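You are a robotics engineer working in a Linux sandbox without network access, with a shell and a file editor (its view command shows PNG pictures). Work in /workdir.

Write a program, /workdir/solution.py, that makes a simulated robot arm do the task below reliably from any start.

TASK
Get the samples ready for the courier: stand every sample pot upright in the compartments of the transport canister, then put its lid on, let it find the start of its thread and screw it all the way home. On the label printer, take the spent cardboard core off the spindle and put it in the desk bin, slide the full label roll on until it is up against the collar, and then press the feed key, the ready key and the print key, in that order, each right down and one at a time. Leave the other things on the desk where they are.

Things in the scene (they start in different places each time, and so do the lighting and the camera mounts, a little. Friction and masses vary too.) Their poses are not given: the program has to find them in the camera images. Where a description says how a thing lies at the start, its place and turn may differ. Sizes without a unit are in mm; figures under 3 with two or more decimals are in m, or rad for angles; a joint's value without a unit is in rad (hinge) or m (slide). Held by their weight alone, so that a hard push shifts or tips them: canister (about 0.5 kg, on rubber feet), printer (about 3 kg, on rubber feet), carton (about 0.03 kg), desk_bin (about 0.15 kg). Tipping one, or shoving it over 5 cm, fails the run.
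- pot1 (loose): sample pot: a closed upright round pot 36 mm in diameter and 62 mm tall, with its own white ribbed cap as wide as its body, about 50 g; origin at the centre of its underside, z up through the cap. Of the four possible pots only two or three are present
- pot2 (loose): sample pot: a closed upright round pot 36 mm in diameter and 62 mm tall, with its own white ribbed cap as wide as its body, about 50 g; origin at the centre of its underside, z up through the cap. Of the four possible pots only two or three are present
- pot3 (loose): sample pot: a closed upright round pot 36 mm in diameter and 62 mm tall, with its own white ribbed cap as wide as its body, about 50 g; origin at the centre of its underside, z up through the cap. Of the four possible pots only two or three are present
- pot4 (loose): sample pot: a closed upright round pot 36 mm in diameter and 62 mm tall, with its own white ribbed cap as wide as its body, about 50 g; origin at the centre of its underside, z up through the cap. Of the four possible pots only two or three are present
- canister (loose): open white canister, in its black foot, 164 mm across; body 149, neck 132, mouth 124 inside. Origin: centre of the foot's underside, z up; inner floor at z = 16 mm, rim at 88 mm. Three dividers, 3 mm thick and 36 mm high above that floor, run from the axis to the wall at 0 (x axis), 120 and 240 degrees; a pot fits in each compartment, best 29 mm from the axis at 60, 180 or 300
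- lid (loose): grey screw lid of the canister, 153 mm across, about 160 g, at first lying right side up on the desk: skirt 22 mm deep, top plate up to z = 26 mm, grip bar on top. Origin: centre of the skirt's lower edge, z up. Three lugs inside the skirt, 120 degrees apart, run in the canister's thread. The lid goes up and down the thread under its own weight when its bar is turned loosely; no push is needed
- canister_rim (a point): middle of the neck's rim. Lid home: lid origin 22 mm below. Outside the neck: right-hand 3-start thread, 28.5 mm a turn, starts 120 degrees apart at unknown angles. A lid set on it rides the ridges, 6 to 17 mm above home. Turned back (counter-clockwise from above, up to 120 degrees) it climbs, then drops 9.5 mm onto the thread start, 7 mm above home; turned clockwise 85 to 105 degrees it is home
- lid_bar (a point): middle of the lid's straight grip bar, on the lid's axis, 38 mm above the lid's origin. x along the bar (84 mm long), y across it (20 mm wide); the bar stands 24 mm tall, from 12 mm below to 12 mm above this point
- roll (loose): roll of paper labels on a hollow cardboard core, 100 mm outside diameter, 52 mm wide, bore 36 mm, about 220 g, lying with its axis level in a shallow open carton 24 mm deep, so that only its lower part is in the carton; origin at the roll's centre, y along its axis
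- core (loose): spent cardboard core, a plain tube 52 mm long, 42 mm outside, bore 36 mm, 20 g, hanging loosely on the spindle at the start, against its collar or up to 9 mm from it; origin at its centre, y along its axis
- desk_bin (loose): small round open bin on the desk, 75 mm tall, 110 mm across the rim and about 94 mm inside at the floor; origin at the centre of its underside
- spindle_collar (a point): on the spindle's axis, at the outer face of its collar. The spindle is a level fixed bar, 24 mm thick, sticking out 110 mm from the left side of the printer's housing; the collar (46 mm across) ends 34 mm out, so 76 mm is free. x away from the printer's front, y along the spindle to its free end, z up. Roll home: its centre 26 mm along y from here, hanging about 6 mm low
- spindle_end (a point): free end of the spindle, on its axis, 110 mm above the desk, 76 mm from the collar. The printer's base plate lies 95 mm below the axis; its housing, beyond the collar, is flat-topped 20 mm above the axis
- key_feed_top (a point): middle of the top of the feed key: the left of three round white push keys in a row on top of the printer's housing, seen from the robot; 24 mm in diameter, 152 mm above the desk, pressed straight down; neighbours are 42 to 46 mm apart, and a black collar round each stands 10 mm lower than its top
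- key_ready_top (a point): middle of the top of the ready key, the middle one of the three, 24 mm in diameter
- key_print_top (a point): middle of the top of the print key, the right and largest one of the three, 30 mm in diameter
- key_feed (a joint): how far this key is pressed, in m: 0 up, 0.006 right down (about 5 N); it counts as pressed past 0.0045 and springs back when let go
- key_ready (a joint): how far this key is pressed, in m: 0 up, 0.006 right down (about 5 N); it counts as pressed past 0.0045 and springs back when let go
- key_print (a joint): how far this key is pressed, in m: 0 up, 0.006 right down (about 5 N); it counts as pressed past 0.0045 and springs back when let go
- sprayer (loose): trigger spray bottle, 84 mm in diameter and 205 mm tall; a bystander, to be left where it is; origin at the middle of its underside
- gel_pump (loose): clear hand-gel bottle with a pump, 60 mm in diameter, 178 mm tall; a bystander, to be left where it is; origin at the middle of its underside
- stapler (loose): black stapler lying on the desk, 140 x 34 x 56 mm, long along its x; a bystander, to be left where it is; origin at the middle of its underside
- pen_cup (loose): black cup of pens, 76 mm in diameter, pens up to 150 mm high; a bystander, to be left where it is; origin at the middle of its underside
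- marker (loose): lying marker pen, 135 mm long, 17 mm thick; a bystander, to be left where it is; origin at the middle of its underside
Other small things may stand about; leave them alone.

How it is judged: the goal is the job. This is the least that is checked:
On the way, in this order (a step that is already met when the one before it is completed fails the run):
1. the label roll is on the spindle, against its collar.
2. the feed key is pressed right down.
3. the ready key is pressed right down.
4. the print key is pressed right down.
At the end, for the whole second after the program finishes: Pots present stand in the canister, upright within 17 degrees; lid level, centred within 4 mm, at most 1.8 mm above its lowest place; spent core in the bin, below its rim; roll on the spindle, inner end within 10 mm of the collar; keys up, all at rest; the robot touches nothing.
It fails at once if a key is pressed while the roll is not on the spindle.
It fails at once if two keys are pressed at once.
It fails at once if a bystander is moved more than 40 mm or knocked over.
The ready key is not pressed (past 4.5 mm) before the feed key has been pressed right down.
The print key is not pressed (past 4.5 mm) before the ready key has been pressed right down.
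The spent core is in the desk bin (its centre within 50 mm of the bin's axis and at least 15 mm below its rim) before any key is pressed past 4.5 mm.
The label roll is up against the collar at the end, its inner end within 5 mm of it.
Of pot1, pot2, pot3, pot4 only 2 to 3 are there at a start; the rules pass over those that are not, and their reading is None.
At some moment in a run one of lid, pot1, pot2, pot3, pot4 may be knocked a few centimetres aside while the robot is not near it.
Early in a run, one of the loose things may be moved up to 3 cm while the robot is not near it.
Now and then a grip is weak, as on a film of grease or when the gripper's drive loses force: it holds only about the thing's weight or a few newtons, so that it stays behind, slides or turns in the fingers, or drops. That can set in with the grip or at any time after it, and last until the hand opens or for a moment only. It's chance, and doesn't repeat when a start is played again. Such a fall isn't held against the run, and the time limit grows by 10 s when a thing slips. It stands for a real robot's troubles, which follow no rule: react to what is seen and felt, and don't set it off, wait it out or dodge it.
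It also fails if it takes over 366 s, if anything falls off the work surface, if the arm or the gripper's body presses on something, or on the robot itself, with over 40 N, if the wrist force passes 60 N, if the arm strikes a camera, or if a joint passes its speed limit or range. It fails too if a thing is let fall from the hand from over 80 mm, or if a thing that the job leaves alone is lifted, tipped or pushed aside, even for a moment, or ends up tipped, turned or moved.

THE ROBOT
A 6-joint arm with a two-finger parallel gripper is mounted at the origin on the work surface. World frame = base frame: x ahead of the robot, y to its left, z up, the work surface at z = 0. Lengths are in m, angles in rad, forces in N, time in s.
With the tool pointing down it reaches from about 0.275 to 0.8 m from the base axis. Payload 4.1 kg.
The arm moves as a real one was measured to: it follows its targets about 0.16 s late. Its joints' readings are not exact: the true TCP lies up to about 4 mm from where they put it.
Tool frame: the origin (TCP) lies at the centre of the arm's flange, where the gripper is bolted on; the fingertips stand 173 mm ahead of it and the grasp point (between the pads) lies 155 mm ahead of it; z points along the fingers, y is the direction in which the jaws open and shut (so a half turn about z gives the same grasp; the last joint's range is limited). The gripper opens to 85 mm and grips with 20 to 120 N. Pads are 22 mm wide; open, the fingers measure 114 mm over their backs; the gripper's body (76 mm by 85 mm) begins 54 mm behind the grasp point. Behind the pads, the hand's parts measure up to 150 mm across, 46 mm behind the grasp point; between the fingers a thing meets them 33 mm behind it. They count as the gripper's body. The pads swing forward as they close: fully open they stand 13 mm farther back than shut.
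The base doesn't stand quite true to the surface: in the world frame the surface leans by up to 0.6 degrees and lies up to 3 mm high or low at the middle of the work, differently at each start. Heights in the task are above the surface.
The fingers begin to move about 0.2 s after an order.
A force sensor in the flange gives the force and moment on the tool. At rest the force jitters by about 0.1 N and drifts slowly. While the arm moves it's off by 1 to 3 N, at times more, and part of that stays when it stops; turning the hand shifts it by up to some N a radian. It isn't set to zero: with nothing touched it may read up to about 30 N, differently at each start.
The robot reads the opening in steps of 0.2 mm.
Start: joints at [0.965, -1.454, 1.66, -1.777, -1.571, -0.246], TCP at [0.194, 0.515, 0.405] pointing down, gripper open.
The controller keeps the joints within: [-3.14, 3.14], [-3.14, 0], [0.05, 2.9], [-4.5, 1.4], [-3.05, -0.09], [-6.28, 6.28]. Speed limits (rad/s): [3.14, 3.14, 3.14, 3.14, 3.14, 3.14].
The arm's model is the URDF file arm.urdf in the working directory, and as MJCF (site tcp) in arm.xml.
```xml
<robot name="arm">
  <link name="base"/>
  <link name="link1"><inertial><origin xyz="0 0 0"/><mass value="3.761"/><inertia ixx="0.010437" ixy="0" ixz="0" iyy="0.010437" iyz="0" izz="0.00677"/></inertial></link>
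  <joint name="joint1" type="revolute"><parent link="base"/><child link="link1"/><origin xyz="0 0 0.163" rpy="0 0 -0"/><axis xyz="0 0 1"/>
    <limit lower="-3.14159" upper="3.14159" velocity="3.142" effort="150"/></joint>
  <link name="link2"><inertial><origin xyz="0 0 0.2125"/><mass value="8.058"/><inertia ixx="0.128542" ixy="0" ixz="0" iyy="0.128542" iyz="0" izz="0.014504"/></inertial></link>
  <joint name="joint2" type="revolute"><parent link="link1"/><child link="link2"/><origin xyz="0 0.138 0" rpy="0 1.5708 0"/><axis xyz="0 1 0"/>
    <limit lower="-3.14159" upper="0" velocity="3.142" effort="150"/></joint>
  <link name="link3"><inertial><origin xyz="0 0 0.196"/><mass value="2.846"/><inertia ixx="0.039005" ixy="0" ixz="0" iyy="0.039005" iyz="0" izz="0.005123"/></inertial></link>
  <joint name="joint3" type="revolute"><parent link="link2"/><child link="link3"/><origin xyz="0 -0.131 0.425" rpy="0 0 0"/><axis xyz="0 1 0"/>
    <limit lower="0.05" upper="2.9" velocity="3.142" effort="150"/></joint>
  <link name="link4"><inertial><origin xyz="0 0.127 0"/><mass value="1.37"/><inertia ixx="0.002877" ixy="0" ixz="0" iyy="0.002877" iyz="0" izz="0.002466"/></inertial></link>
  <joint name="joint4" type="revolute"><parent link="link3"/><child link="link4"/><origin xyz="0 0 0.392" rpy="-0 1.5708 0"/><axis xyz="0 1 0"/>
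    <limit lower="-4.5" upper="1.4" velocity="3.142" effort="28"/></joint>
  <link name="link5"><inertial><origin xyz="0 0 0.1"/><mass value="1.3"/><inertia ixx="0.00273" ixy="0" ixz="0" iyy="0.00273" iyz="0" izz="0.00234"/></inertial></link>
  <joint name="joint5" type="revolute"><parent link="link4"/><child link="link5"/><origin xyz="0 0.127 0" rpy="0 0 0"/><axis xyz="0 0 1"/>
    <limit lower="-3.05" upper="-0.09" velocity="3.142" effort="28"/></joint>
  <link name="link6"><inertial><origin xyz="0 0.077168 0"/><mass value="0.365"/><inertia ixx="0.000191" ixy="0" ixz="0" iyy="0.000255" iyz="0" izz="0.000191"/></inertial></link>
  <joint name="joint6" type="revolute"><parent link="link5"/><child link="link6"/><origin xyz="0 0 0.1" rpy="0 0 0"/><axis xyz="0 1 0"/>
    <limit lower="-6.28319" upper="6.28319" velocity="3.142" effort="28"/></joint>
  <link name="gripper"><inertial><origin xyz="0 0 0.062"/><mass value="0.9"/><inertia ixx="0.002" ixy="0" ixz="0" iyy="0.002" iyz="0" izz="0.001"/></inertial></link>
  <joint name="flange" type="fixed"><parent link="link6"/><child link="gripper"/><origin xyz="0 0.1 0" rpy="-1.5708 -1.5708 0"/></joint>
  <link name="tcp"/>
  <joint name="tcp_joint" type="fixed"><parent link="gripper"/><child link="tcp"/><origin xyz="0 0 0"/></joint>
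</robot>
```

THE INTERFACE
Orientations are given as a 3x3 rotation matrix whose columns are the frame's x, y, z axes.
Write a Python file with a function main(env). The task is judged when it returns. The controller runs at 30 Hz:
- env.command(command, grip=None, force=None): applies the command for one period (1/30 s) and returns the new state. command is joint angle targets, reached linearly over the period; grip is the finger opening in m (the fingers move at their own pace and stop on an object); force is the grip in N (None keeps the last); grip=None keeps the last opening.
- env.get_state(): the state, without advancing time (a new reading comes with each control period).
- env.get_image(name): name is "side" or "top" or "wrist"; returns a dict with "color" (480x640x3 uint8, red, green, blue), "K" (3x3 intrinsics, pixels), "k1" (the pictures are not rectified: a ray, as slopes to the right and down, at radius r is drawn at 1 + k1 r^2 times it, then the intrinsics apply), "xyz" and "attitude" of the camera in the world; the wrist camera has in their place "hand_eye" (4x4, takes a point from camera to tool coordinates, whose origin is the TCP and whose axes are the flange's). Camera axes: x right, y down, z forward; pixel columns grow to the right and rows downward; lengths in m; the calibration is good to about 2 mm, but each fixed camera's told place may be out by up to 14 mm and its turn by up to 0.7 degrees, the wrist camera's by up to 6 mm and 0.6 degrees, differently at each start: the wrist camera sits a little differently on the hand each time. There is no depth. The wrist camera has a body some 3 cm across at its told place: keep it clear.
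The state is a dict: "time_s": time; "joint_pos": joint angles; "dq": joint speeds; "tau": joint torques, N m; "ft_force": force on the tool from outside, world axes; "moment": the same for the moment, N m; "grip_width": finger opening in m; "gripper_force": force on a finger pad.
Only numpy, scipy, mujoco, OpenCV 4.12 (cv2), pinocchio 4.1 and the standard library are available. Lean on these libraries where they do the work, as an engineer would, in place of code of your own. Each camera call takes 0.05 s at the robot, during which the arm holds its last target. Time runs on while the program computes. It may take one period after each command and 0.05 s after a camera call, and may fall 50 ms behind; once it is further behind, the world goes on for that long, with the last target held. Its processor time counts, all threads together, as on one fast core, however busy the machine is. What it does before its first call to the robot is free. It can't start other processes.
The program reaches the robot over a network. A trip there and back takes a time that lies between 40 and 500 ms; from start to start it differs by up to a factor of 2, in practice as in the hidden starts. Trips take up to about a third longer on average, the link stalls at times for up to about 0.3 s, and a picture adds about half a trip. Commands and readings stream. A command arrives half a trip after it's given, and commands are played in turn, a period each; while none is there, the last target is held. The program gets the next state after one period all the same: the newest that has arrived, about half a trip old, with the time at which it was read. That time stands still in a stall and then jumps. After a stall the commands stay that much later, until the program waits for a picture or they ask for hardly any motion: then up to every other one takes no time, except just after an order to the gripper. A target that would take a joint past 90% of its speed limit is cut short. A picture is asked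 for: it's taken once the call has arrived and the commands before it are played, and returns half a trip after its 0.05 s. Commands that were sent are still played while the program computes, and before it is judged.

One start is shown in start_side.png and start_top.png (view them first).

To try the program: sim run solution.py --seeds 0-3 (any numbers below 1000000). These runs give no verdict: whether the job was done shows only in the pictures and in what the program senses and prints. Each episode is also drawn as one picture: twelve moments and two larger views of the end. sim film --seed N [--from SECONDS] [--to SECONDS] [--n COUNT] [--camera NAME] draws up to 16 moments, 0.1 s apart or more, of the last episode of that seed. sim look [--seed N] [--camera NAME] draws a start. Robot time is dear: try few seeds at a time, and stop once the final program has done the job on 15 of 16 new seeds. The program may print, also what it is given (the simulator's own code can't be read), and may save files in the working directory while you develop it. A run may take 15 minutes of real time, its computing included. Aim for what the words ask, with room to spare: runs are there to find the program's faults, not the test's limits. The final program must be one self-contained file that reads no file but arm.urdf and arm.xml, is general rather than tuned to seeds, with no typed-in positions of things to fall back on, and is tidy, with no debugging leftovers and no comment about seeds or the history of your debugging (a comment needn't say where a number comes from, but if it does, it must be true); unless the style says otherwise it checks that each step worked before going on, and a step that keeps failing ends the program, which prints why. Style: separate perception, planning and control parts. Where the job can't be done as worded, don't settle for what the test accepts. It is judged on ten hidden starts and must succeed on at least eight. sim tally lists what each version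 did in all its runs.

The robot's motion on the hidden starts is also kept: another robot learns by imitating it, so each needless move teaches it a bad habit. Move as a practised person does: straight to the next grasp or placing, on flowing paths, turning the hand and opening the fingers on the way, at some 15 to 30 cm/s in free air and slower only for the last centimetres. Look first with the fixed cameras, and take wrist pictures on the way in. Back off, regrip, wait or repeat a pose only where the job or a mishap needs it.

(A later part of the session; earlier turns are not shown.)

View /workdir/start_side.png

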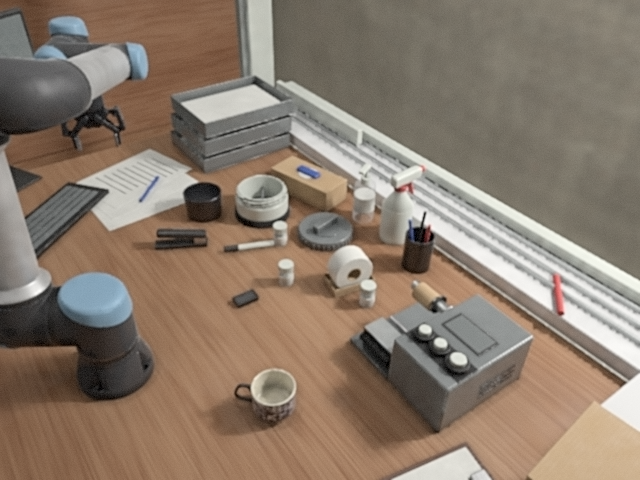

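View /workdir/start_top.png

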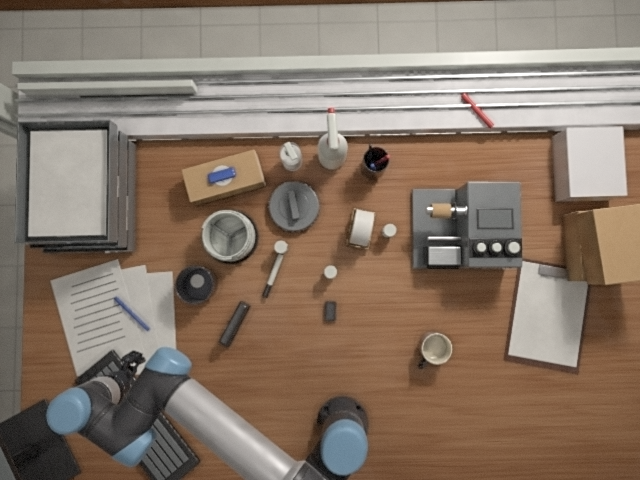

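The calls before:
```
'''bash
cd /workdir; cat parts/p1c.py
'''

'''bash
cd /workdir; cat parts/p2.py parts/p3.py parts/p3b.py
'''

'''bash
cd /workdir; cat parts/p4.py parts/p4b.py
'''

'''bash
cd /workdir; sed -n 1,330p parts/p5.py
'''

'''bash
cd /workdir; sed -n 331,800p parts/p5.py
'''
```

```text
@dataclass(eq=False)
class Thing:
    """Where a thing is: a point on it, and the heading of its axis, bar or first divider.

    The point is the middle of a pot's cap, the canister's and bin's rim, the lid's top plate
    and a key's top; the centre of the roll, the core and a toppled pot; and the face of the
    spindle's collar.
    """
    point: np.ndarray
    yaw: float = 0.0
    toppled: bool = False


def apart(a, b):
    """Level distance between two points."""
    return float(np.hypot(a[0] - b[0], a[1] - b[1]))


def clear_of(point, avoid):
    """Whether a point keeps its distance from each (place, distance) to avoid."""
    return all(apart(point, place) > distance for place, distance in avoid)


def best_peak(view, score, least, avoid=()):
    return next((peak for peak in view.peaks(score, least) if clear_of(peak[1], avoid)), None)


def find_rectangle(view, layer, length, width, least, avoid=()):
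    score, yaws = rectangle_score(view, layer, length, width)
    peak = best_peak(view, score * view.seen, least, avoid)
    log('rect',length,None if peak is None else peak[:2],score.max())  #DEV
    return None if peak is None else Thing(peak[1], yaws[peak[2]])


def line_contrast(picture, layer, points, across):
    """Mean step in brightness across each of several lines, given as rows of points."""
    return (picture.sample(picture.project(points + across), layer)
            - picture.sample(picture.project(points - across), layer)).mean(1)


def divider_yaw(picture, rim):
    """Heading of one of the canister's dividers, from their edges and dark faces."""
    yaws, grey = np.arange(360) * DEG, picture.grey
    lines = rim + (DIVIDER_TOP - CANISTER_RIM) * UP + heading(yaws)[:, None] * np.linspace(0.012, 0.052, 30)[:, None]
    pixel = np.linalg.norm(rim - picture.eye) / picture.K[0, 0]
    across = heading(yaws + np.pi / 2)[:, None]
    edges = sum(np.sqrt(abs(line_contrast(picture, grey, lines + side * max(0.0015, pixel) * across, pixel * across)))
                for side in (-1, 1))
    return yaws[ndimage.gaussian_filter1d(edges.reshape(3, 120).sum(0), 2, mode="wrap").argmax()]


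def bar_yaw(picture, plate):
    """Heading of the lid's bar, from the two long edges of its top."""
    yaws, grey = np.arange(0, 180, 0.5) * DEG, picture.grey
    pixel = np.linalg.norm(plate - picture.eye) / picture.K[0, 0]
    along, across = heading(yaws)[:, None], heading(yaws + np.pi / 2)[:, None]
    edges = 0.0
    for stretch in np.split(np.linspace(-0.040, 0.040, 48), 4):
        for side in (-1, 1):
            lines = plate + (BAR_TOP - LID_PLATE) * UP + along * stretch[:, None] + side * BAR_WIDTH / 2 * across
            step = line_contrast(picture, grey, lines, -side * 1.3 * pixel * across)
            edges = edges + np.sqrt(np.maximum(step, -0.3 * step))
    return yaws[ndimage.gaussian_filter1d(edges, 2, mode="wrap").argmax()]


def square_yaw(picture, centre, half_size, near):
    """The heading, near the given one, that the straight edges around a point follow."""
    view = PlanView(picture, centre, half_size, half_size / 70)
    slope = np.stack([ndimage.gaussian_filter(view.light, 1.5, order) for order in ((1, 0), (0, 1))])
    weight = np.minimum(np.hypot(*slope), 0.08) ** 2 * ndimage.minimum_filter(view.seen, 11)
    turn = wrap(np.arctan2(slope[1], slope[0]) - near, np.pi / 2)
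    estimate = 0.0
    for window in (12, 8, 5, 5, 4, 4):
        estimate = np.average(turn, weights=weight * np.exp(-0.5 * ((turn - estimate) / (window * DEG)) ** 2) + 1e-15)
    return near + estimate


def find_keys(view):
    """Three white discs in a row, each in a black collar; from the robot's left to its right."""
    peaks = view.peaks(key_score(view), 0.12)
    rows = []
    for (s1, a, _), (s3, c, _) in permutations(peaks, 2):
        if abs(apart(a, c) - 0.088) < 0.012 and np.cross(a, a - c)[2] > 0:
            rows += [(s1 + s2 + s3, [a, b, c]) for s2, b, _ in peaks if apart(b, (a + c) / 2) < 0.007]
    return max(rows, key=lambda row: row[0])[1] if rows else None


def core_on_spindle_score(view, yaw):
    return (view.box(view.wood, CORE_LENGTH - 0.006, 2 * CORE_RADIUS - 0.006, yaw)
            - view.box(view.wood, CORE_LENGTH + 0.004, 2 * CORE_RADIUS + 0.004, yaw, 0.010))


def measure_pot(picture, near, avoid):
    """A standing pot, from the part of its cap's edge that faces away from the camera."""
    view = PlanView(picture, near, 0.10, 0.002)
    for _, point, _ in sorted(view.peaks(pot_score(view), 0.45), key=lambda peak: apart(peak[1], near)):
        away = (point - picture.eye)[:2] / max(apart(point, picture.eye), 0.03)
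        cap, share = fit_outline(picture, picture.color[..., 2].copy(), lambda p: [circle(p, POT_RADIUS)], point,
                                 [0.005, 0.005, 0.004], keep=lambda p: (p - point)[:, :2] @ away > -0.011)
        log('pot',cap,share,_)  #DEV
        if share > 0.7 and clear_of(cap, avoid):
            return Thing(cap)
    return None


def standing_pot_shape(cap):
    return cylinder(cap - POT_HEIGHT / 2 * UP, POT_RADIUS + 0.001, POT_HEIGHT)


def lying_pot_shape(centre, yaw):
    return cylinder(centre, POT_RADIUS - 0.0005, POT_HEIGHT, heading(yaw))


def measure_lying_pot(picture, near, avoid):
    """A pot on its side, heading towards its cap: the end with the clear band next to it."""
    view = PlanView(picture, near, 0.14, 0.002)
    pot = find_rectangle(view, view.paper, POT_HEIGHT, 2 * POT_RADIUS, 0.55, avoid)
    if pot is None:
        return None
    found, share = fit_outline(picture, picture.pale, lambda p: [lying_pot_shape(p[:3], p[3])],
                               [*pot.point, pot.yaw], [0.004, 0.004, 0.004, 0.2], (8, 5, 3))
    axis = heading(found[3])
    arc = circle(found[:3], POT_RADIUS, axis)
    arc = arc[arc[:, 2] > found[2] + 0.6 * POT_RADIUS]
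    ahead, behind = (np.median(picture.sample(picture.project(arc + band[:, None, None] * axis), picture.grey))
                     for band in (np.linspace(0.005, 0.012, 8), -np.linspace(0.005, 0.012, 8)))
    log('lying pot',found,share,ahead,behind)  #DEV
    return Thing(found[:3], found[3] + np.pi * (ahead > behind), toppled=True) if share > 0.55 else None


def measure_canister(picture, near):
    """The canister, from the inner edge of its rim; shadows on the wall call for several tries."""
    view = PlanView(picture, near, 0.14, 0.0025)
    peak = best_peak(view, np.where(np.linalg.norm(view.points - near, axis=-1) < 0.06, canister_score(view), 0), 0.15)
    if peak is None:
        return None
    grey, spokes, fits = picture.grey, circle(0.0, 1.0), []
    for rise in (-6, -3, 0, 3, 6):
        tries = peak[1] + np.mgrid[-9:10:1.5, -9:10:1.5, rise:rise + 1].reshape(3, -1).T * 0.001
        inside, top, outside = (picture.sample(picture.project(tries[:, None] + radius * spokes), grey)
                                for radius in (MOUTH_RADIUS - 0.0015, MOUTH_RADIUS + 0.002, NECK_RADIUS + 0.0015))
        score = (np.clip(top - inside, -15, 15) + np.clip(top - outside, -15, 15) + 0.3 * top).mean(1)
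        fits.append(fit_outline(picture, -grey, lambda p: [circle(p, MOUTH_RADIUS)], tries[score.argmax()],
                                [0.005, 0.005, 0.008], (3, 2)))
    rim, share = max(fits, key=lambda fit: fit[1])
    log('canister',rim,share,peak[0],peak[1])  #DEV
    return Thing(rim, divider_yaw(picture, rim)) if share > 0.6 else None


def pot_in_compartment(picture, rim, angle):
    """Whether a level cap shows, at a standing pot's height, in the compartment at this angle."""
    near = rim + 0.032 * heading(angle) + (CANISTER_FLOOR + POT_HEIGHT - CANISTER_RIM) * UP
    view = PlanView(picture, near, 0.045, 0.0015)
    score = view.ring(view.light, 0.012, 0.017) - view.ring(view.light, 0.019, 0.023)
    peak = best_peak(view, score * (np.linalg.norm(view.points - near, axis=-1) < 0.024), 0.25)
    if peak is None:
        return False
    cap, share = fit_outline(picture, picture.grey, lambda p: [circle(p, POT_RADIUS)], peak[1],
                             [0.003, 0.003, 0.004], (4, 2))
    log('in slot',angle,cap-near,share,peak[0])  #DEV
    return share > 0.42 and share + peak[0] > 1.17 and abs(cap[2] - near[2]) < 0.012


def measure_held_pot(picture, cap, yaw):
    """Where the cap of the pot between the fingers is, given where it was when gripped."""
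    grey, edge = picture.grey, circle(0.0, 1.0)
    ahead, down = np.mgrid[-8:9, -6:21].reshape(2, -1, 1) * 0.001
    tries = cap + ahead * heading(yaw) - down * UP
    inside, outside = (picture.sample(picture.project(tries[:, None] + (POT_RADIUS + side) * edge), grey)
                       for side in (-0.001, 0.0007))
    found, share = fit_outline(picture, grey, lambda p: [circle(p, POT_RADIUS)],
                               tries[np.clip(inside - outside, -5, 20).mean(1).argmax()], [0.002] * 3, (4, 3))
    log('held pot',(found-cap)@heading(yaw),(found-cap)[2],share)  #DEV
    return found if share > 0.4 else None


def credible_slide(seen, expected, yaw, noise=0.005):
    """How far a held thing has slid along the pads. A reading within the noise counts only in part."""
    if seen is None:
        return np.zeros(3)
    slide = ((seen - expected) @ heading(yaw)) * heading(yaw) + (seen - expected)[2] * UP
    return slide if np.linalg.norm(slide) > noise else slide * 0.0025 / noise


def fit_lid(picture, plate, spread, reaches=(12, 6, 4)):
    """The lid's edge is rounded and ribbed, so it is looked for in a softened picture."""
    soft = cv2.GaussianBlur(picture.pale, (0, 0), 0.0014 * picture.K[0, 0] / np.linalg.norm(plate - picture.eye))
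    return fit_outline(picture, soft, lambda p: [circle(p - 0.002 * UP, LID_RADIUS - 0.0015)],
                       plate, spread, reaches, contrast=1.0)


def measure_lid(picture, near, avoid):
    view = PlanView(picture, near, 0.17, 0.003)
    peak = best_peak(view, np.where(np.linalg.norm(view.points - near, axis=-1) < 0.09, lid_score(view), 0), 0.45, avoid)
    if peak is None:
        return None
    plate, share = fit_lid(picture, peak[1], [0.005, 0.005, 0.008])
    log('lid',plate,share,peak[0])  #DEV
    return Thing(plate, bar_yaw(picture, plate)) if share > 0.4 else None


def measure_bin(picture, near):
    view = PlanView(picture, near, 0.12, 0.002)
    peak = best_peak(view, np.where(np.linalg.norm(view.points - near, axis=-1) < 0.06, bin_score(view), 0), 0.2)
    if peak is None:
        return None
    rim, share = fit_outline(picture, -picture.color[..., 0], lambda p: [circle(p, BIN_RADIUS - 0.001)], peak[1],
                             [0.004, 0.004, 0.001])
    log('bin',rim,share,peak[:2])  #DEV
    return Thing(rim if share > 0.4 else peak[1])


def core_in_bin(picture, rim):
    view = PlanView(picture, rim + (2 * CORE_RADIUS - BIN_HEIGHT) * UP, 0.05, 0.002)
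    through_mouth = picture.on_plane(picture.project(view.points), rim[2])
    inside = np.linalg.norm(through_mouth - rim, axis=-1) < BIN_RADIUS - 0.008
    log('core in bin',(view.wood * view.seen * inside * (view.light > 0.4)).sum() * view.step ** 2*1e6)  #DEV
    return (view.wood * view.seen * inside * (view.light > 0.4)).sum() * view.step ** 2 > 0.15 * CORE_RADIUS * CORE_LENGTH


def roll_shape(centre, yaw):
    """The roll's paper, which is a little narrower than the roll."""
    return cylinder(centre, ROLL_RADIUS, ROLL_WIDTH - 0.0012, heading(yaw))


def fit_roll(picture, roll, spread, signed=True, drops=(0.0,)):
    """The best fit of the roll's outline, starting from the guess lowered by each drop; or None.

    The spread is given across the roll, along its axis, upwards, and in heading.
    """
    blue = picture.color[..., 2].copy()
    axes = np.array([heading(roll.yaw + np.pi / 2), heading(roll.yaw), UP])
    fits = [fit_outline(picture, blue, lambda p: [roll_shape(roll.point + p[:3] @ axes, roll.yaw + p[3])],
                        [0.0, 0.0, -drop, 0.0], spread, (10, 5, 3, 3), signed=signed,
                        keep=lambda p: p[:, 2] > roll.point[2] - 0.018) for drop in drops]
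    found, share = max(fits, key=lambda fit: fit[1])
    log('roll',found*1e3,share)  #DEV
    return Thing(roll.point + found[:3] @ axes, roll.yaw + found[3]) if share > 0.55 else None


def measure_held_roll(picture, roll):
    """The centre of the roll between the fingers, given where it was when gripped."""
    seen = fit_roll(picture, roll, [0.005, 0.0004, 0.005, 0.01], signed=False, drops=(0.0, 0.007, 0.014))
    return None if seen is None else seen.point


def measure_hanging_roll(picture, collar):
    """The roll somewhere along the spindle, given the collar at the height of a hanging roll's axis."""
    blue, best = picture.color[..., 2].copy(), []
    for out in np.arange(ROLL_WIDTH / 2, SPINDLE_FREE + 0.002, 0.002):
        shape = roll_shape(collar.point + out * heading(collar.yaw), collar.yaw)
        weights, normals = outline_samples(picture, [shape])
        pairs = picture.sample(picture.project(weights @ shape)[:, None] + [[-3], [3]] * normals[:, None], blue)
        best.append((np.clip(pairs[:, 0] - pairs[:, 1], -10, 30).mean(), out))
    centre = collar.point + max(best)[1] * heading(collar.yaw)
    seen = fit_roll(picture, Thing(centre, collar.yaw), [0.002, 0.004, 0.003, 0.02], signed=False)
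    return seen if seen is not None and np.linalg.norm(seen.point - centre) < 0.01 else None


def measure_roll(picture, near, avoid):
    """A roll that stands on its rim, with its axis level."""
    view = PlanView(picture, near + 0.02 * UP, 0.14, 0.003)
    roll = find_rectangle(view, view.paper, ROLL_WIDTH + 0.004, 2 * ROLL_RADIUS - 0.004, 0.5, avoid)
    if roll is None:
        return None
    roll.point = picture.on_plane(picture.project(roll.point), near[2] + 0.01) - 0.01 * UP
    return fit_roll(picture, roll, [0.01, 0.01, 0.006, 0.2])


def core_shape(centre, yaw):
    return cylinder(centre, CORE_RADIUS - 0.0004, CORE_LENGTH - 0.001, heading(yaw))


def measure_hanging_core(picture, near, yaw):
    view = PlanView(picture, near, 0.09, 0.002)
    peak = best_peak(view, core_on_spindle_score(view, yaw), 0.3)
    if peak is None:
        return None
    centre, share = fit_outline(picture, picture.color[..., 0] - picture.color[..., 2],
                                lambda p: [core_shape(p, yaw)], peak[1], [0.005, 0.005, 0.004])
    log('core',centre,share,yaw/DEG)  #DEV
    return Thing(centre, yaw) if share > 0.4 and abs(centre[2] - near[2]) < 0.015 else None


def measure_collar(picture, core):
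    """The collar, from the edges that cross the spindle: the collar's two faces and the free end."""
    axis, gaps = heading(core.yaw), np.arange(-0.001, 0.0125, 0.0005)
    collars = core.point + (BORE_RADIUS - SPINDLE_RADIUS) * UP - (CORE_LENGTH / 2 + gaps[:, None]) * axis
    grey, edges = picture.grey, 0.0
    for radius, out in ((SPINDLE_RADIUS - 0.001, SPINDLE_FREE), (COLLAR_RADIUS, 0.0), (COLLAR_RADIUS, -0.004)):
        ring = circle(out * axis, radius, axis, 96)
        for arc in np.array_split(ring[ring[:, 2] > 0.5 * radius], 4):
            edges = edges + np.sqrt(abs(line_contrast(picture, grey, collars[:, None] + arc, 0.0007 * axis)))
    return Thing(collars[ndimage.gaussian_filter1d(edges, 1).argmax()], core.yaw)


def measure_fallen_core(picture, near, avoid):
    view = PlanView(picture, near, 0.14, 0.002)
    core = find_rectangle(view, view.card, CORE_LENGTH, 2 * CORE_RADIUS, 0.4, avoid)
    if core is None:
        return None
    hue = 200 * yellowness(cv2.GaussianBlur(picture.color, (0, 0), 1.2)) * (warmth(picture.color) > 0.08)
    fits = [fit_outline(picture, hue, lambda p: [core_shape(p[:3], p[3])], [*core.point, core.yaw + turn],
                        [0.004, 0.004, 0.008, 0.15], (8, 5, 4)) for turn in (0.0, np.pi / 2)]
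    log('fallen core',*fits)  #DEV
    found, share = max(fits, key=lambda fit: fit[1])
    return Thing(found[:3], found[3], toppled=True) if share > 0.5 else None


def measure_keys(picture, near):
    keys = find_keys(PlanView(picture, near, 0.10, 0.0015))
    if keys is None:
        return None

    def shape(p):
        return [circle(np.r_[xy, p[6]], radius - 0.0005) for xy, radius in zip(p[:6].reshape(3, 2), KEY_RADII.values())]

    found, share = fit_outline(picture, picture.grey, shape, np.r_[np.ravel([key[:2] for key in keys]), near[2]],
                               [0.004] * 6 + [0.0001], (6, 3, 2))
    log('keys',found,share)  #DEV
    return [np.r_[xy, found[6]] for xy in found[:6].reshape(3, 2)]


class Survey:
    """Rough places of things, from one picture of the top camera."""

    STEP = 0.003

    def __init__(self, picture, first=None):
        self.picture, self.first = picture, first

    def view(self, z):
        return PlanView(self.picture, (0.52, 0.0, z), (0.39, 0.66), self.STEP)

    def _single(self, score, z, least, avoid=()):
        view = self.view(z)
        peak = best_peak(view, score(view), least, avoid)
        return None if peak is None else peak[1]

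    def canister(self):
        rim = self._single(canister_score, CANISTER_RIM, 0.3)
        if rim is None:
            return None
        rim, _ = fit_outline(self.picture, -self.picture.grey, lambda p: [circle(p, MOUTH_RADIUS)], rim,
                             [0.003, 0.003, 0.0001], (2, 2))
        return Thing(rim, divider_yaw(self.picture, rim))

    def lid(self, avoid):
        plate = self._single(lid_score, LID_PLATE, 0.5, avoid)
        if plate is None:
            return None
        plate, _ = fit_lid(self.picture, plate, [0.003, 0.003, 0.0001], (2, 2))
        return Thing(plate, bar_yaw(self.picture, plate))

    def bin(self, avoid):
        rim = self._single(bin_score, BIN_HEIGHT, 0.3, avoid)
        return None if rim is None else Thing(rim)

    def keys(self):
        return find_keys(self.view(KEY_HEIGHT))

    def core(self, keys):
        """The spindle is behind the keys and to their left, and points the way of their row."""
        row = keys[0] - keys[2]
        yaw = square_yaw(self.picture, keys[0], 0.15, np.arctan2(row[1], row[0]))
        near = keys[0] + 0.10 * (heading(yaw) + heading(yaw - np.pi / 2))
        view = PlanView(self.picture, [*near[:2], HANGING_HEIGHT], 0.10, 0.002)
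        peak = best_peak(view, core_on_spindle_score(view, yaw), 0.4)
        return None if peak is None else Thing(peak[1], yaw)

    def roll(self, avoid):
        view = PlanView(self.picture, (0.52, 0.0, ROLL_RADIUS + 0.003), (0.39, 0.66), 0.005)
        return find_rectangle(view, view.paper, ROLL_WIDTH, 2 * ROLL_RADIUS, 0.65, avoid)

    def lying_pot(self, avoid):
        view = self.view(POT_RADIUS)
        return self._fallen(view, view.paper, POT_HEIGHT, 2 * POT_RADIUS, 0.5, avoid)

    def fallen_core(self, avoid):
        view = self.view(CORE_RADIUS)
        return self._fallen(view, view.card, CORE_LENGTH, 2 * CORE_RADIUS, 0.25, avoid)

    def _fallen(self, view, layer, length, width, least, avoid):
        """A thing that lies where the first picture showed something else."""
        now, before = (cv2.GaussianBlur(p.color / p.wood, (0, 0), 1.0) for p in (self.picture, self.first))
        change = np.float32(np.linalg.norm(now - before, axis=-1))
        changed = np.clip(self.picture.sample(self.picture.project(view.points), change) / 0.06 - 1, 0, 1)
        thing = find_rectangle(view, layer * changed, length, width, least, avoid)
        return None if thing is None else Thing(thing.point, thing.yaw, toppled=True)

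    def pots(self, avoid):
        """Standing pots: white discs with an edge nearly all round, and no red nozzle beside them."""
        view, pots = self.view(POT_HEIGHT), []
        blue = self.picture.color[..., 2].copy()
        for score, cap, _ in view.peaks(pot_score(view) - 20 * view.ring(view.red, 0, 0.04), 0.5):
            inner, outer = (self.picture.sample(self.picture.project(circle(cap, radius))[None], blue)
                            for radius in (POT_RADIUS - 0.006, POT_RADIUS + 0.006))
            roundness = (outer < 0.8 * inner).mean()
            if score + roundness > 1.4 and clear_of(cap, avoid):
                pots.append(Thing(cap))
            self.dbg=getattr(self,'dbg','')+' %.2f/%.2f'%(score,roundness)*int(score+roundness>1.1)  #DEV
        return pots
```

```text
class WristCamera:
    """The wrist camera's place on the hand, refined as the job goes on."""

    def __init__(self, shots, opening):
        self.on_fingers = self.hand_eye = calibrate_on_fingers(shots, opening)
        self.sightings = []

    def picture(self, shot, tool, opening):
        picture = Picture(shot, tool @ self.hand_eye)
        for shape in finger_shapes(opening):
            picture.hide(shape @ tool[:3, :3].T + tool[:3, 3])
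        return picture

    def refine(self, point, tool):
        """Tilt the camera about the fingertips until all sightings of one fixed point agree.

        Returns the agreed place of the point. A point that has moved starts a new series.
        """
        sighting = (tool, np.linalg.solve(tool @ self.hand_eye, [*point, 1.0]))
        self.sightings = [(frame, seen) for frame, seen in self.sightings
                          if apart(frame @ self.hand_eye @ seen, point) < 0.006] + [sighting]
        pivot = (GRASP_DEPTH + tip_reach(FULL_OPENING)) * UP

        def tilted(tilt):
            turn = np.eye(4)
            turn[:3, :3] = Rotation.from_rotvec([*tilt, 0.0]).as_matrix()
            turn[:3, 3] = pivot - turn[:3, :3] @ pivot
            return turn @ self.on_fingers

        def residuals(p):
            places = np.array([(frame @ tilted(p[3:]) @ seen)[:3] for frame, seen in self.sightings])
            return np.r_[(places - p[:3]).ravel() / 0.0004, p[3:] / (0.5 * DEG)]

        found = least_squares(residuals, [*point, 0.0, 0.0], x_scale=0.001).x
        self.hand_eye = tilted(found[3:])
        log('refine',found[:3],found[3:]/DEG,residuals(found)*.4)  #DEV
        return found[:3]


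class Desk:
    """The desk's height and lean in the arm's frame, fitted to measured heights."""

    def __init__(self):
        self.information = np.diag(np.array([0.004, 0.007, 0.007]) ** -2.0)
        self.evidence = np.zeros(3)

    @staticmethod
    def _terms(point):
        return np.array([1.0, point[0] - np.mean(REACH), point[1]])

    def note(self, point, above_desk, spread):
        terms = self._terms(point)
        self.information += np.outer(terms, terms) / spread ** 2
        self.evidence += terms * (point[2] - above_desk) / spread ** 2

    def height(self, point):
        return self._terms(point) @ np.linalg.solve(self.information, self.evidence)

    def above(self, point, height):
        return np.array([point[0], point[1], self.height(point) + height])


def printer_outline(core, along, depth):
    """Corners of the printer or a part of it."""
    return np.array([core.point + along[i] * heading(core.yaw) + depth[j] * heading(core.yaw - np.pi / 2)
                     for i, j in ((0, 0), (0, 1), (1, 1), (1, 0))])


class Scene:
    """What is believed about the desk: rough from above at first, exact once seen by the hand."""

    def __init__(self, picture, hand):
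        survey = Survey(picture)
        self.desk = Desk()
        self.canister = self._required(survey.canister(), "canister")
        keys = self._required(survey.keys(), "printer's keys")
        self.keys = Thing(keys[1])
        self.core = self._required(survey.core(keys), "spent core")
        self.printer = Thing(self.core.point.copy(), self.core.yaw)
        behind_wrist = picture.on_plane(picture.project(tool_frame(hand)[:3, 3]), BIN_HEIGHT)
        taken = [(behind_wrist, 0.17), (self.canister.point, 0.09), (self.core.point, 0.05), *self.bright_parts()]
        self.lid = self._required(survey.lid(taken), "lid")
        self.bin = self._required(survey.bin(taken), "bin")
        taken += [(self.lid.point, LID_RADIUS), (self.bin.point, BIN_RADIUS)]
        self.roll = self._required(survey.roll(taken), "label roll")
        self.pots = self._required(survey.pots(taken)[:3] or None, "sample pots")
        self.collar = None
        self.first_view = picture
        self.bystanders = self._bystanders(survey.view(0.07))
        self.offset = np.zeros(3)
        self._offsets = []
        self._rough = [self.canister, self.keys, self.core, self.printer, self.lid, self.bin, self.roll, *self.pots]

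    @staticmethod
    def _required(thing, name):
        if thing is None:
            raise StepFailed(f"the top camera does not show the {name}")
        return thing

    def bright_parts(self):
        """(place, radius) of the keys and the shiny print head, which could pass for white things."""
        head = printer_outline(self.printer, *PRINT_HEAD).mean(0)
        return [(self.keys.point, 0.12), (head, 0.07)]

    def solids(self, without=()):
        """(vertices, height) of each of the job's things."""
        solids = [(self.canister, circle(self.canister.point, FOOT_RADIUS - 0.006), CANISTER_RIM),
                  (self.bin, circle(self.bin.point, BIN_RADIUS), BIN_HEIGHT),
                  (self.lid, circle(self.lid.point, LID_RADIUS), self.lid.point[2]),
                  (self.lid, circle(self.lid.point, BAR_LENGTH / 2), self.lid.point[2] + BAR_TOP - LID_PLATE),
                  (self.roll, roll_shape(self.roll.point, self.roll.yaw), self.roll.point[2] + ROLL_RADIUS),
                  (self.printer, printer_outline(self.printer, *HOUSING), KEY_HEIGHT),
                  (self.printer, printer_outline(self.printer, *PRINT_HEAD), 0.08),
                  (self.printer, cylinder(self.printer.point, COLLAR_RADIUS, 0.10, heading(self.printer.yaw)),
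                   HOUSING_TOP)]
        solids += [(pot, circle(pot.point, POT_HEIGHT / 2 if pot.toppled else POT_RADIUS), POT_HEIGHT)
                   for pot in self.pots]
        return [(vertices, height) for thing, vertices, height in solids if thing not in without]

    def _bystanders(self, view):
        """(points, height) of whatever else stands on the desk, its height judged from its look."""
        def disc(radius):
            return cv2.getStructuringElement(cv2.MORPH_ELLIPSE, (2 * round(radius / view.step) + 1,) * 2)

        def thicker(mask, radius, grow=0.0):
            inner = cv2.distanceTransform(mask, cv2.DIST_L2, 3) * view.step > radius
            return cv2.distanceTransform(np.uint8(~inner), cv2.DIST_L2, 3) * view.step <= radius + grow

        def along_rays(points, z):
            return self.first_view.on_plane(self.first_view.project(points), z)

        def cells(points):
            return (along_rays(points, view.points[0, 0, 2]) - view.points[0, 0])[..., 1::-1] / view.step

        def footprints(mask):
            """Places where both the foot and the shoulder of an upright thing would be in the mask."""
            feet = along_rays(view.points[mask], 0.0)
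            shoulders = np.int32(cells(feet + 0.08 * UP).round())
            return feet[ndimage.map_coordinates(mask, shoulders.T[::-1], order=0)]

        free = np.ones(view.seen.shape, np.uint8)
        for vertices, height in self.solids() + [(printer_outline(self.printer, *PRINTER), 0.02)]:
            corners = np.concatenate([vertices * [1, 1, 0] + z * UP for z in (0.0, height)])
            cv2.fillConvexPoly(free, cv2.convexHull(np.int32(cells(corners).round())), 0)
        free = cv2.erode(free, disc(0.006))
        other = np.uint8((view.plain > 0.5) | view.red | (view.light < 0.5))
        other = cv2.morphologyEx(other, cv2.MORPH_CLOSE, disc(0.006)) & free
        narrow = ~thicker(other, 0.055, 0.02)
        bottles = thicker(other, 0.022, 0.004) & narrow
        boxes = thicker(np.uint8(view.card > 0.5) & free, 0.010, 0.004)
        small = thicker(other, 0.013) & narrow
        nozzles = along_rays(view.points[view.red], 0.19)
        return [(np.r_[footprints(bottles), nozzles], 0.205), (view.points[boxes], 0.09), (view.points[small], 0.056)]

    def update(self, thing, seen):
        """Take over a wrist measurement; what only the top camera has seen moves along with it."""
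        if thing in self._rough:
            self._rough.remove(thing)
            self._offsets.append((seen.point - thing.point + self.offset) * [1, 1, 0])
            change = np.median(self._offsets, axis=0) - self.offset
            self.offset = self.offset + change
            for other in self._rough:
                other.point = other.point + change
        thing.point, thing.yaw, thing.toppled = seen.point, seen.yaw, seen.toppled

    def by_spindle(self, point, beyond):
        """Whether a point is, seen from above, on the spindle or at most so far beyond its end."""
        way = point - self.collar.point
        return (abs(way @ heading(self.collar.yaw + np.pi / 2)) < 0.012
                and 0 < way @ heading(self.collar.yaw) < SPINDLE_FREE + beyond)

    def on_printer(self, point):
        outline = np.float32(printer_outline(self.printer, *PRINTER)[:, :2])
        return cv2.pointPolygonTest(outline, (float(point[0]), float(point[1])), False) > 0

    def resurvey(self, shot):
        """A new survey, with the top camera's place corrected by what the hand has seen since."""
        return Survey(Picture.from_fixed_camera({**shot, "xyz": shot["xyz"] + self.offset}), self.first_view)

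    def glance(self, picture, things):
        """Bring up to date those of the things that happen to show in a wrist picture."""
        kinds = {self.canister: (canister_score, 0.4), self.lid: (lid_score, 0.65), self.bin: (bin_score, 0.6)}
        for thing in things:
            if picture.shows(circle(thing.point, 0.02)):
                score, least = kinds.get(thing, (pot_score, 0.7))
                view = PlanView(picture, self.desk.above(thing.point, thing.point[2]), 0.13, 0.004)
                peak = best_peak(view, score(view) * (np.linalg.norm(view.points - thing.point, axis=-1) < 0.04), least)
                if peak is not None:
                    self.update(thing, Thing(np.r_[peak[1][:2], thing.point[2]], thing.yaw))


# ======================================================================================
# Planning
# ======================================================================================

TRAVEL_SPEED, NEAR_SPEED = 0.28, 0.07
TURN_RATE = 1.7
ACCELERATION = 0.9


@dataclass
class Leg:
    """A straight stretch up to a pose; the corner there is rounded over `blend`."""
    pose: np.ndarray
    speed: float = TRAVEL_SPEED
    blend: float = 0.03
    turn_rate: float = TURN_RATE


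def timed_path(start, legs):
    """Hand poses, one per period, that flow from rest through the legs to rest."""
    scale = np.array([1, 1, 1, 0.15, 0.25])
    corners, kept = [start * scale], []
    for leg in legs:
        if np.linalg.norm(leg.pose * scale - corners[-1]) > 1e-5:
            corners.append(leg.pose * scale)
            kept.append(leg)
    if not kept:
        return np.empty((0, 5))
    strides = np.diff(corners, axis=0)
    lengths = np.linalg.norm(strides, axis=1)
    ways = strides / lengths[:, None]
    speeds = [1 / max(np.linalg.norm(way[:3]) / leg.speed, np.linalg.norm(way[3:]) / (0.15 * leg.turn_rate))
              for way, leg in zip(ways, kept)]

    points, limits = [corners[0][None]], [[0.0]]
    for i, leg in enumerate(kept):
        corner, last = corners[i + 1], i == len(kept) - 1
        here = points[-1][-1]
        bend = 0.0 if last else np.linalg.norm(ways[i + 1] - ways[i])
        cut = 0.0
        if bend > 1e-3:
            cut = min(leg.blend, 0.98 * np.linalg.norm(corner - here),
                      lengths[i + 1] * (0.9 if i + 2 == len(kept) else 0.5))
        entry = corner - cut * ways[i]
        count = int(np.linalg.norm(entry - here) / 0.001) + 4
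        points.append(np.linspace(here, entry, count + 1)[1:])
        limits.append(np.full(count, speeds[i]))
        if cut:
            u = np.linspace(0, 1, 25)[1:, None]
            points.append((1 - u) ** 2 * entry + 2 * u * (1 - u) * corner + u ** 2 * (corner + cut * ways[i + 1]))
            limits.append(np.minimum(np.linspace(speeds[i], speeds[i + 1], 24),
                                     np.sqrt(2 * ACCELERATION * cut / bend)))
    points, speed = np.concatenate(points), np.concatenate(limits)
    speed[-1] = 0.0

    steps = np.linalg.norm(np.diff(points, axis=0), axis=1)
    gain = 2 * ACCELERATION * np.r_[0, np.cumsum(steps)]
    rising = gain + np.minimum.accumulate(speed ** 2 - gain)
    falling = np.minimum.accumulate((speed ** 2 + gain)[::-1])[::-1] - gain
    speed = np.sqrt(np.maximum(np.minimum(rising, falling), 1e-12))
    times = np.r_[0, np.cumsum(2 * steps / (speed[1:] + speed[:-1]))]
    ticks = np.arange(-PERIOD, times[-1] + 3 * PERIOD, PERIOD)
    poses = np.column_stack([np.interp(ticks, times, column) for column in points.T]) / scale
    return ndimage.convolve1d(poses, np.array([1, 2, 3, 2, 1]) / 9, axis=0, mode="nearest")


def hand_points(opening):
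    """Points over the outside of the hand, its camera and the wrist, in the tool frame."""
    def slab(x, y, z, centre=(0.0, 0.0)):
        return [(centre[0] + a, centre[1] + b, z) for a in np.linspace(-x, x, int(x / 0.012) + 2)
                for b in np.linspace(-y, y, int(y / 0.012) + 2)]

    tip, half = GRASP_DEPTH + tip_reach(opening), opening / 2
    return np.array(slab(0.011, half + 0.009, tip) + slab(0.012, half + 0.015, tip - 0.015)
                    + slab(0.018, half + 0.032, tip - 0.042) + slab(0.020, 0.068, 0.090)
                    + slab(0.038, 0.043, 0.101) + slab(0.018, 0.018, 0.052, (0.066, 0.024))
                    + slab(0.042, 0.042, 0.0) + slab(0.055, 0.055, -0.10))


def placed(points, pose):
    frame = tool_frame(pose)
    return points @ frame[:3, :3].T + frame[:3, 3]


def in_tool(points, pose):
    frame = tool_frame(pose)
    return (points - frame[:3, 3]) @ frame[:3, :3]


class Obstacles:
    """Signed distance maps of what stands on the desk, one for each height."""

    STEP, CORNER, SIZE = 0.004, np.array([0.0, -0.76]), (250, 380)
    SIDE_MARGIN, TOP_MARGIN = 0.02, 0.028

    def __init__(self, scene, without=()):
        masks = {}

        def mask(height):
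            return masks.setdefault(round(float(height), 2), np.ones(self.SIZE, np.uint8))

        for vertices, height in scene.solids(without):
            cv2.fillConvexPoly(mask(height), cv2.convexHull(np.column_stack(self._cells(vertices)[::-1])), 0)
        for points, height in scene.bystanders:
            mask(height + 0.001)[self._cells(points + scene.offset)] = 0
        self.heights = np.array(list(masks))
        self.maps = self.STEP * np.dstack([cv2.distanceTransform(m, cv2.DIST_L2, 5)
                                           - cv2.distanceTransform(1 - m, cv2.DIST_L2, 5) for m in masks.values()])

    def _cells(self, points):
        cells = np.clip(((points[:, :2] - self.CORNER) / self.STEP).round(), 0, np.subtract(self.SIZE, 1))
        return tuple(np.int32(cells.T))

    def clearance(self, body, pose):
        points = placed(body, pose)
        return np.maximum(self.maps[self._cells(points)], points[:, 2:] - self.heights).min()

    def safe_height(self, body, pose, margin=SIDE_MARGIN):
        """The lowest height of the grasp point at which the body is well clear of everything."""
        points = placed(body, at_height(pose, 0.0))
        close = self.maps[self._cells(points)] < margin
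        return (close * self.heights - points[:, 2:]).max() + self.TOP_MARGIN

    def route(self, body, start, goal, ceiling=np.inf):
        """Legs up, over and down to the goal, no higher at either end than the way needs."""
        share = np.linspace(0, 1, 4 + int(apart(start, goal) / 0.02 + abs(goal[3] - start[3]) / 0.4))
        margins = np.minimum(0.008 + 0.3 * apart(start, goal) * np.minimum(share, 1 - share), self.SIDE_MARGIN)
        needed = np.minimum([self.safe_height(body, start + s * (goal - start), margin)
                             for s, margin in zip(share, margins)], ceiling)
        first = max(start[2], needed[0])
        ends = []
        for rise in np.linspace(first, max(first, needed.max()), 8):
            ends.append((rise, max(goal[2], (rise + (needed[1:] - rise) / share[1:]).max())))
        rise, fall = min(ends, key=lambda e: e[0] + e[1] + np.hypot(apart(start, goal), e[0] - e[1]))
        return [Leg(at_height(start, rise), blend=0.045), Leg(at_height(goal, fall), blend=0.045), Leg(goal)]

    def best_pose(self, body, poses, effort):
        """Of several poses, the one that needs the least effort among those with room around them."""
        return min(poses, key=lambda pose: effort(pose) - 1500 * min(self.clearance(body, pose), 0.02))


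def slowed(legs, stretch=0.015, speed=NEAR_SPEED):
    """The same legs, with the last of the way down taken slowly."""
    goal = legs[-1].pose
    top = max(legs[-2].pose[2], goal[2] + stretch + 0.015)
    return legs[:-2] + [Leg(at_height(goal, top), blend=0.045), Leg(shifted(goal, stretch * UP)), Leg(goal, speed)]


def screwed(pose, turn, follow):
    """The pose after a counter-clockwise turn, climbing by that share of the thread's lead."""
    return pose + np.array([0.0, 0.0, follow * THREAD_LEAD * turn, turn, 0.0])


def comfortable(pose):
    """Whether a tilted hand leaves the wrist neither cramped against the base nor stretched."""
    wrist = tool_frame(pose) @ [0.0, 0.0, -0.1, 1.0]
    return REACH[0] < np.hypot(*wrist[:2]) < REACH[1] - 0.07 and np.hypot(*pose[:2]) > REACH[0]


def turns_of(yaw, period, point, spare=0.2):
    """All headings equal to yaw modulo the period that the last joint can reach above a point."""
    middle = np.arctan2(point[1], point[0]) - 0.3
    yaws = middle + wrap(yaw - middle, period) + period * np.arange(-72, 73)
    return yaws[abs(yaws - middle) < 2 * np.pi - 0.3 - spare]


def nearest_turn(yaw, period, point, near, spare=0.2):
    return min(turns_of(yaw, period, point, spare), key=lambda turn: abs(turn - near))
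```

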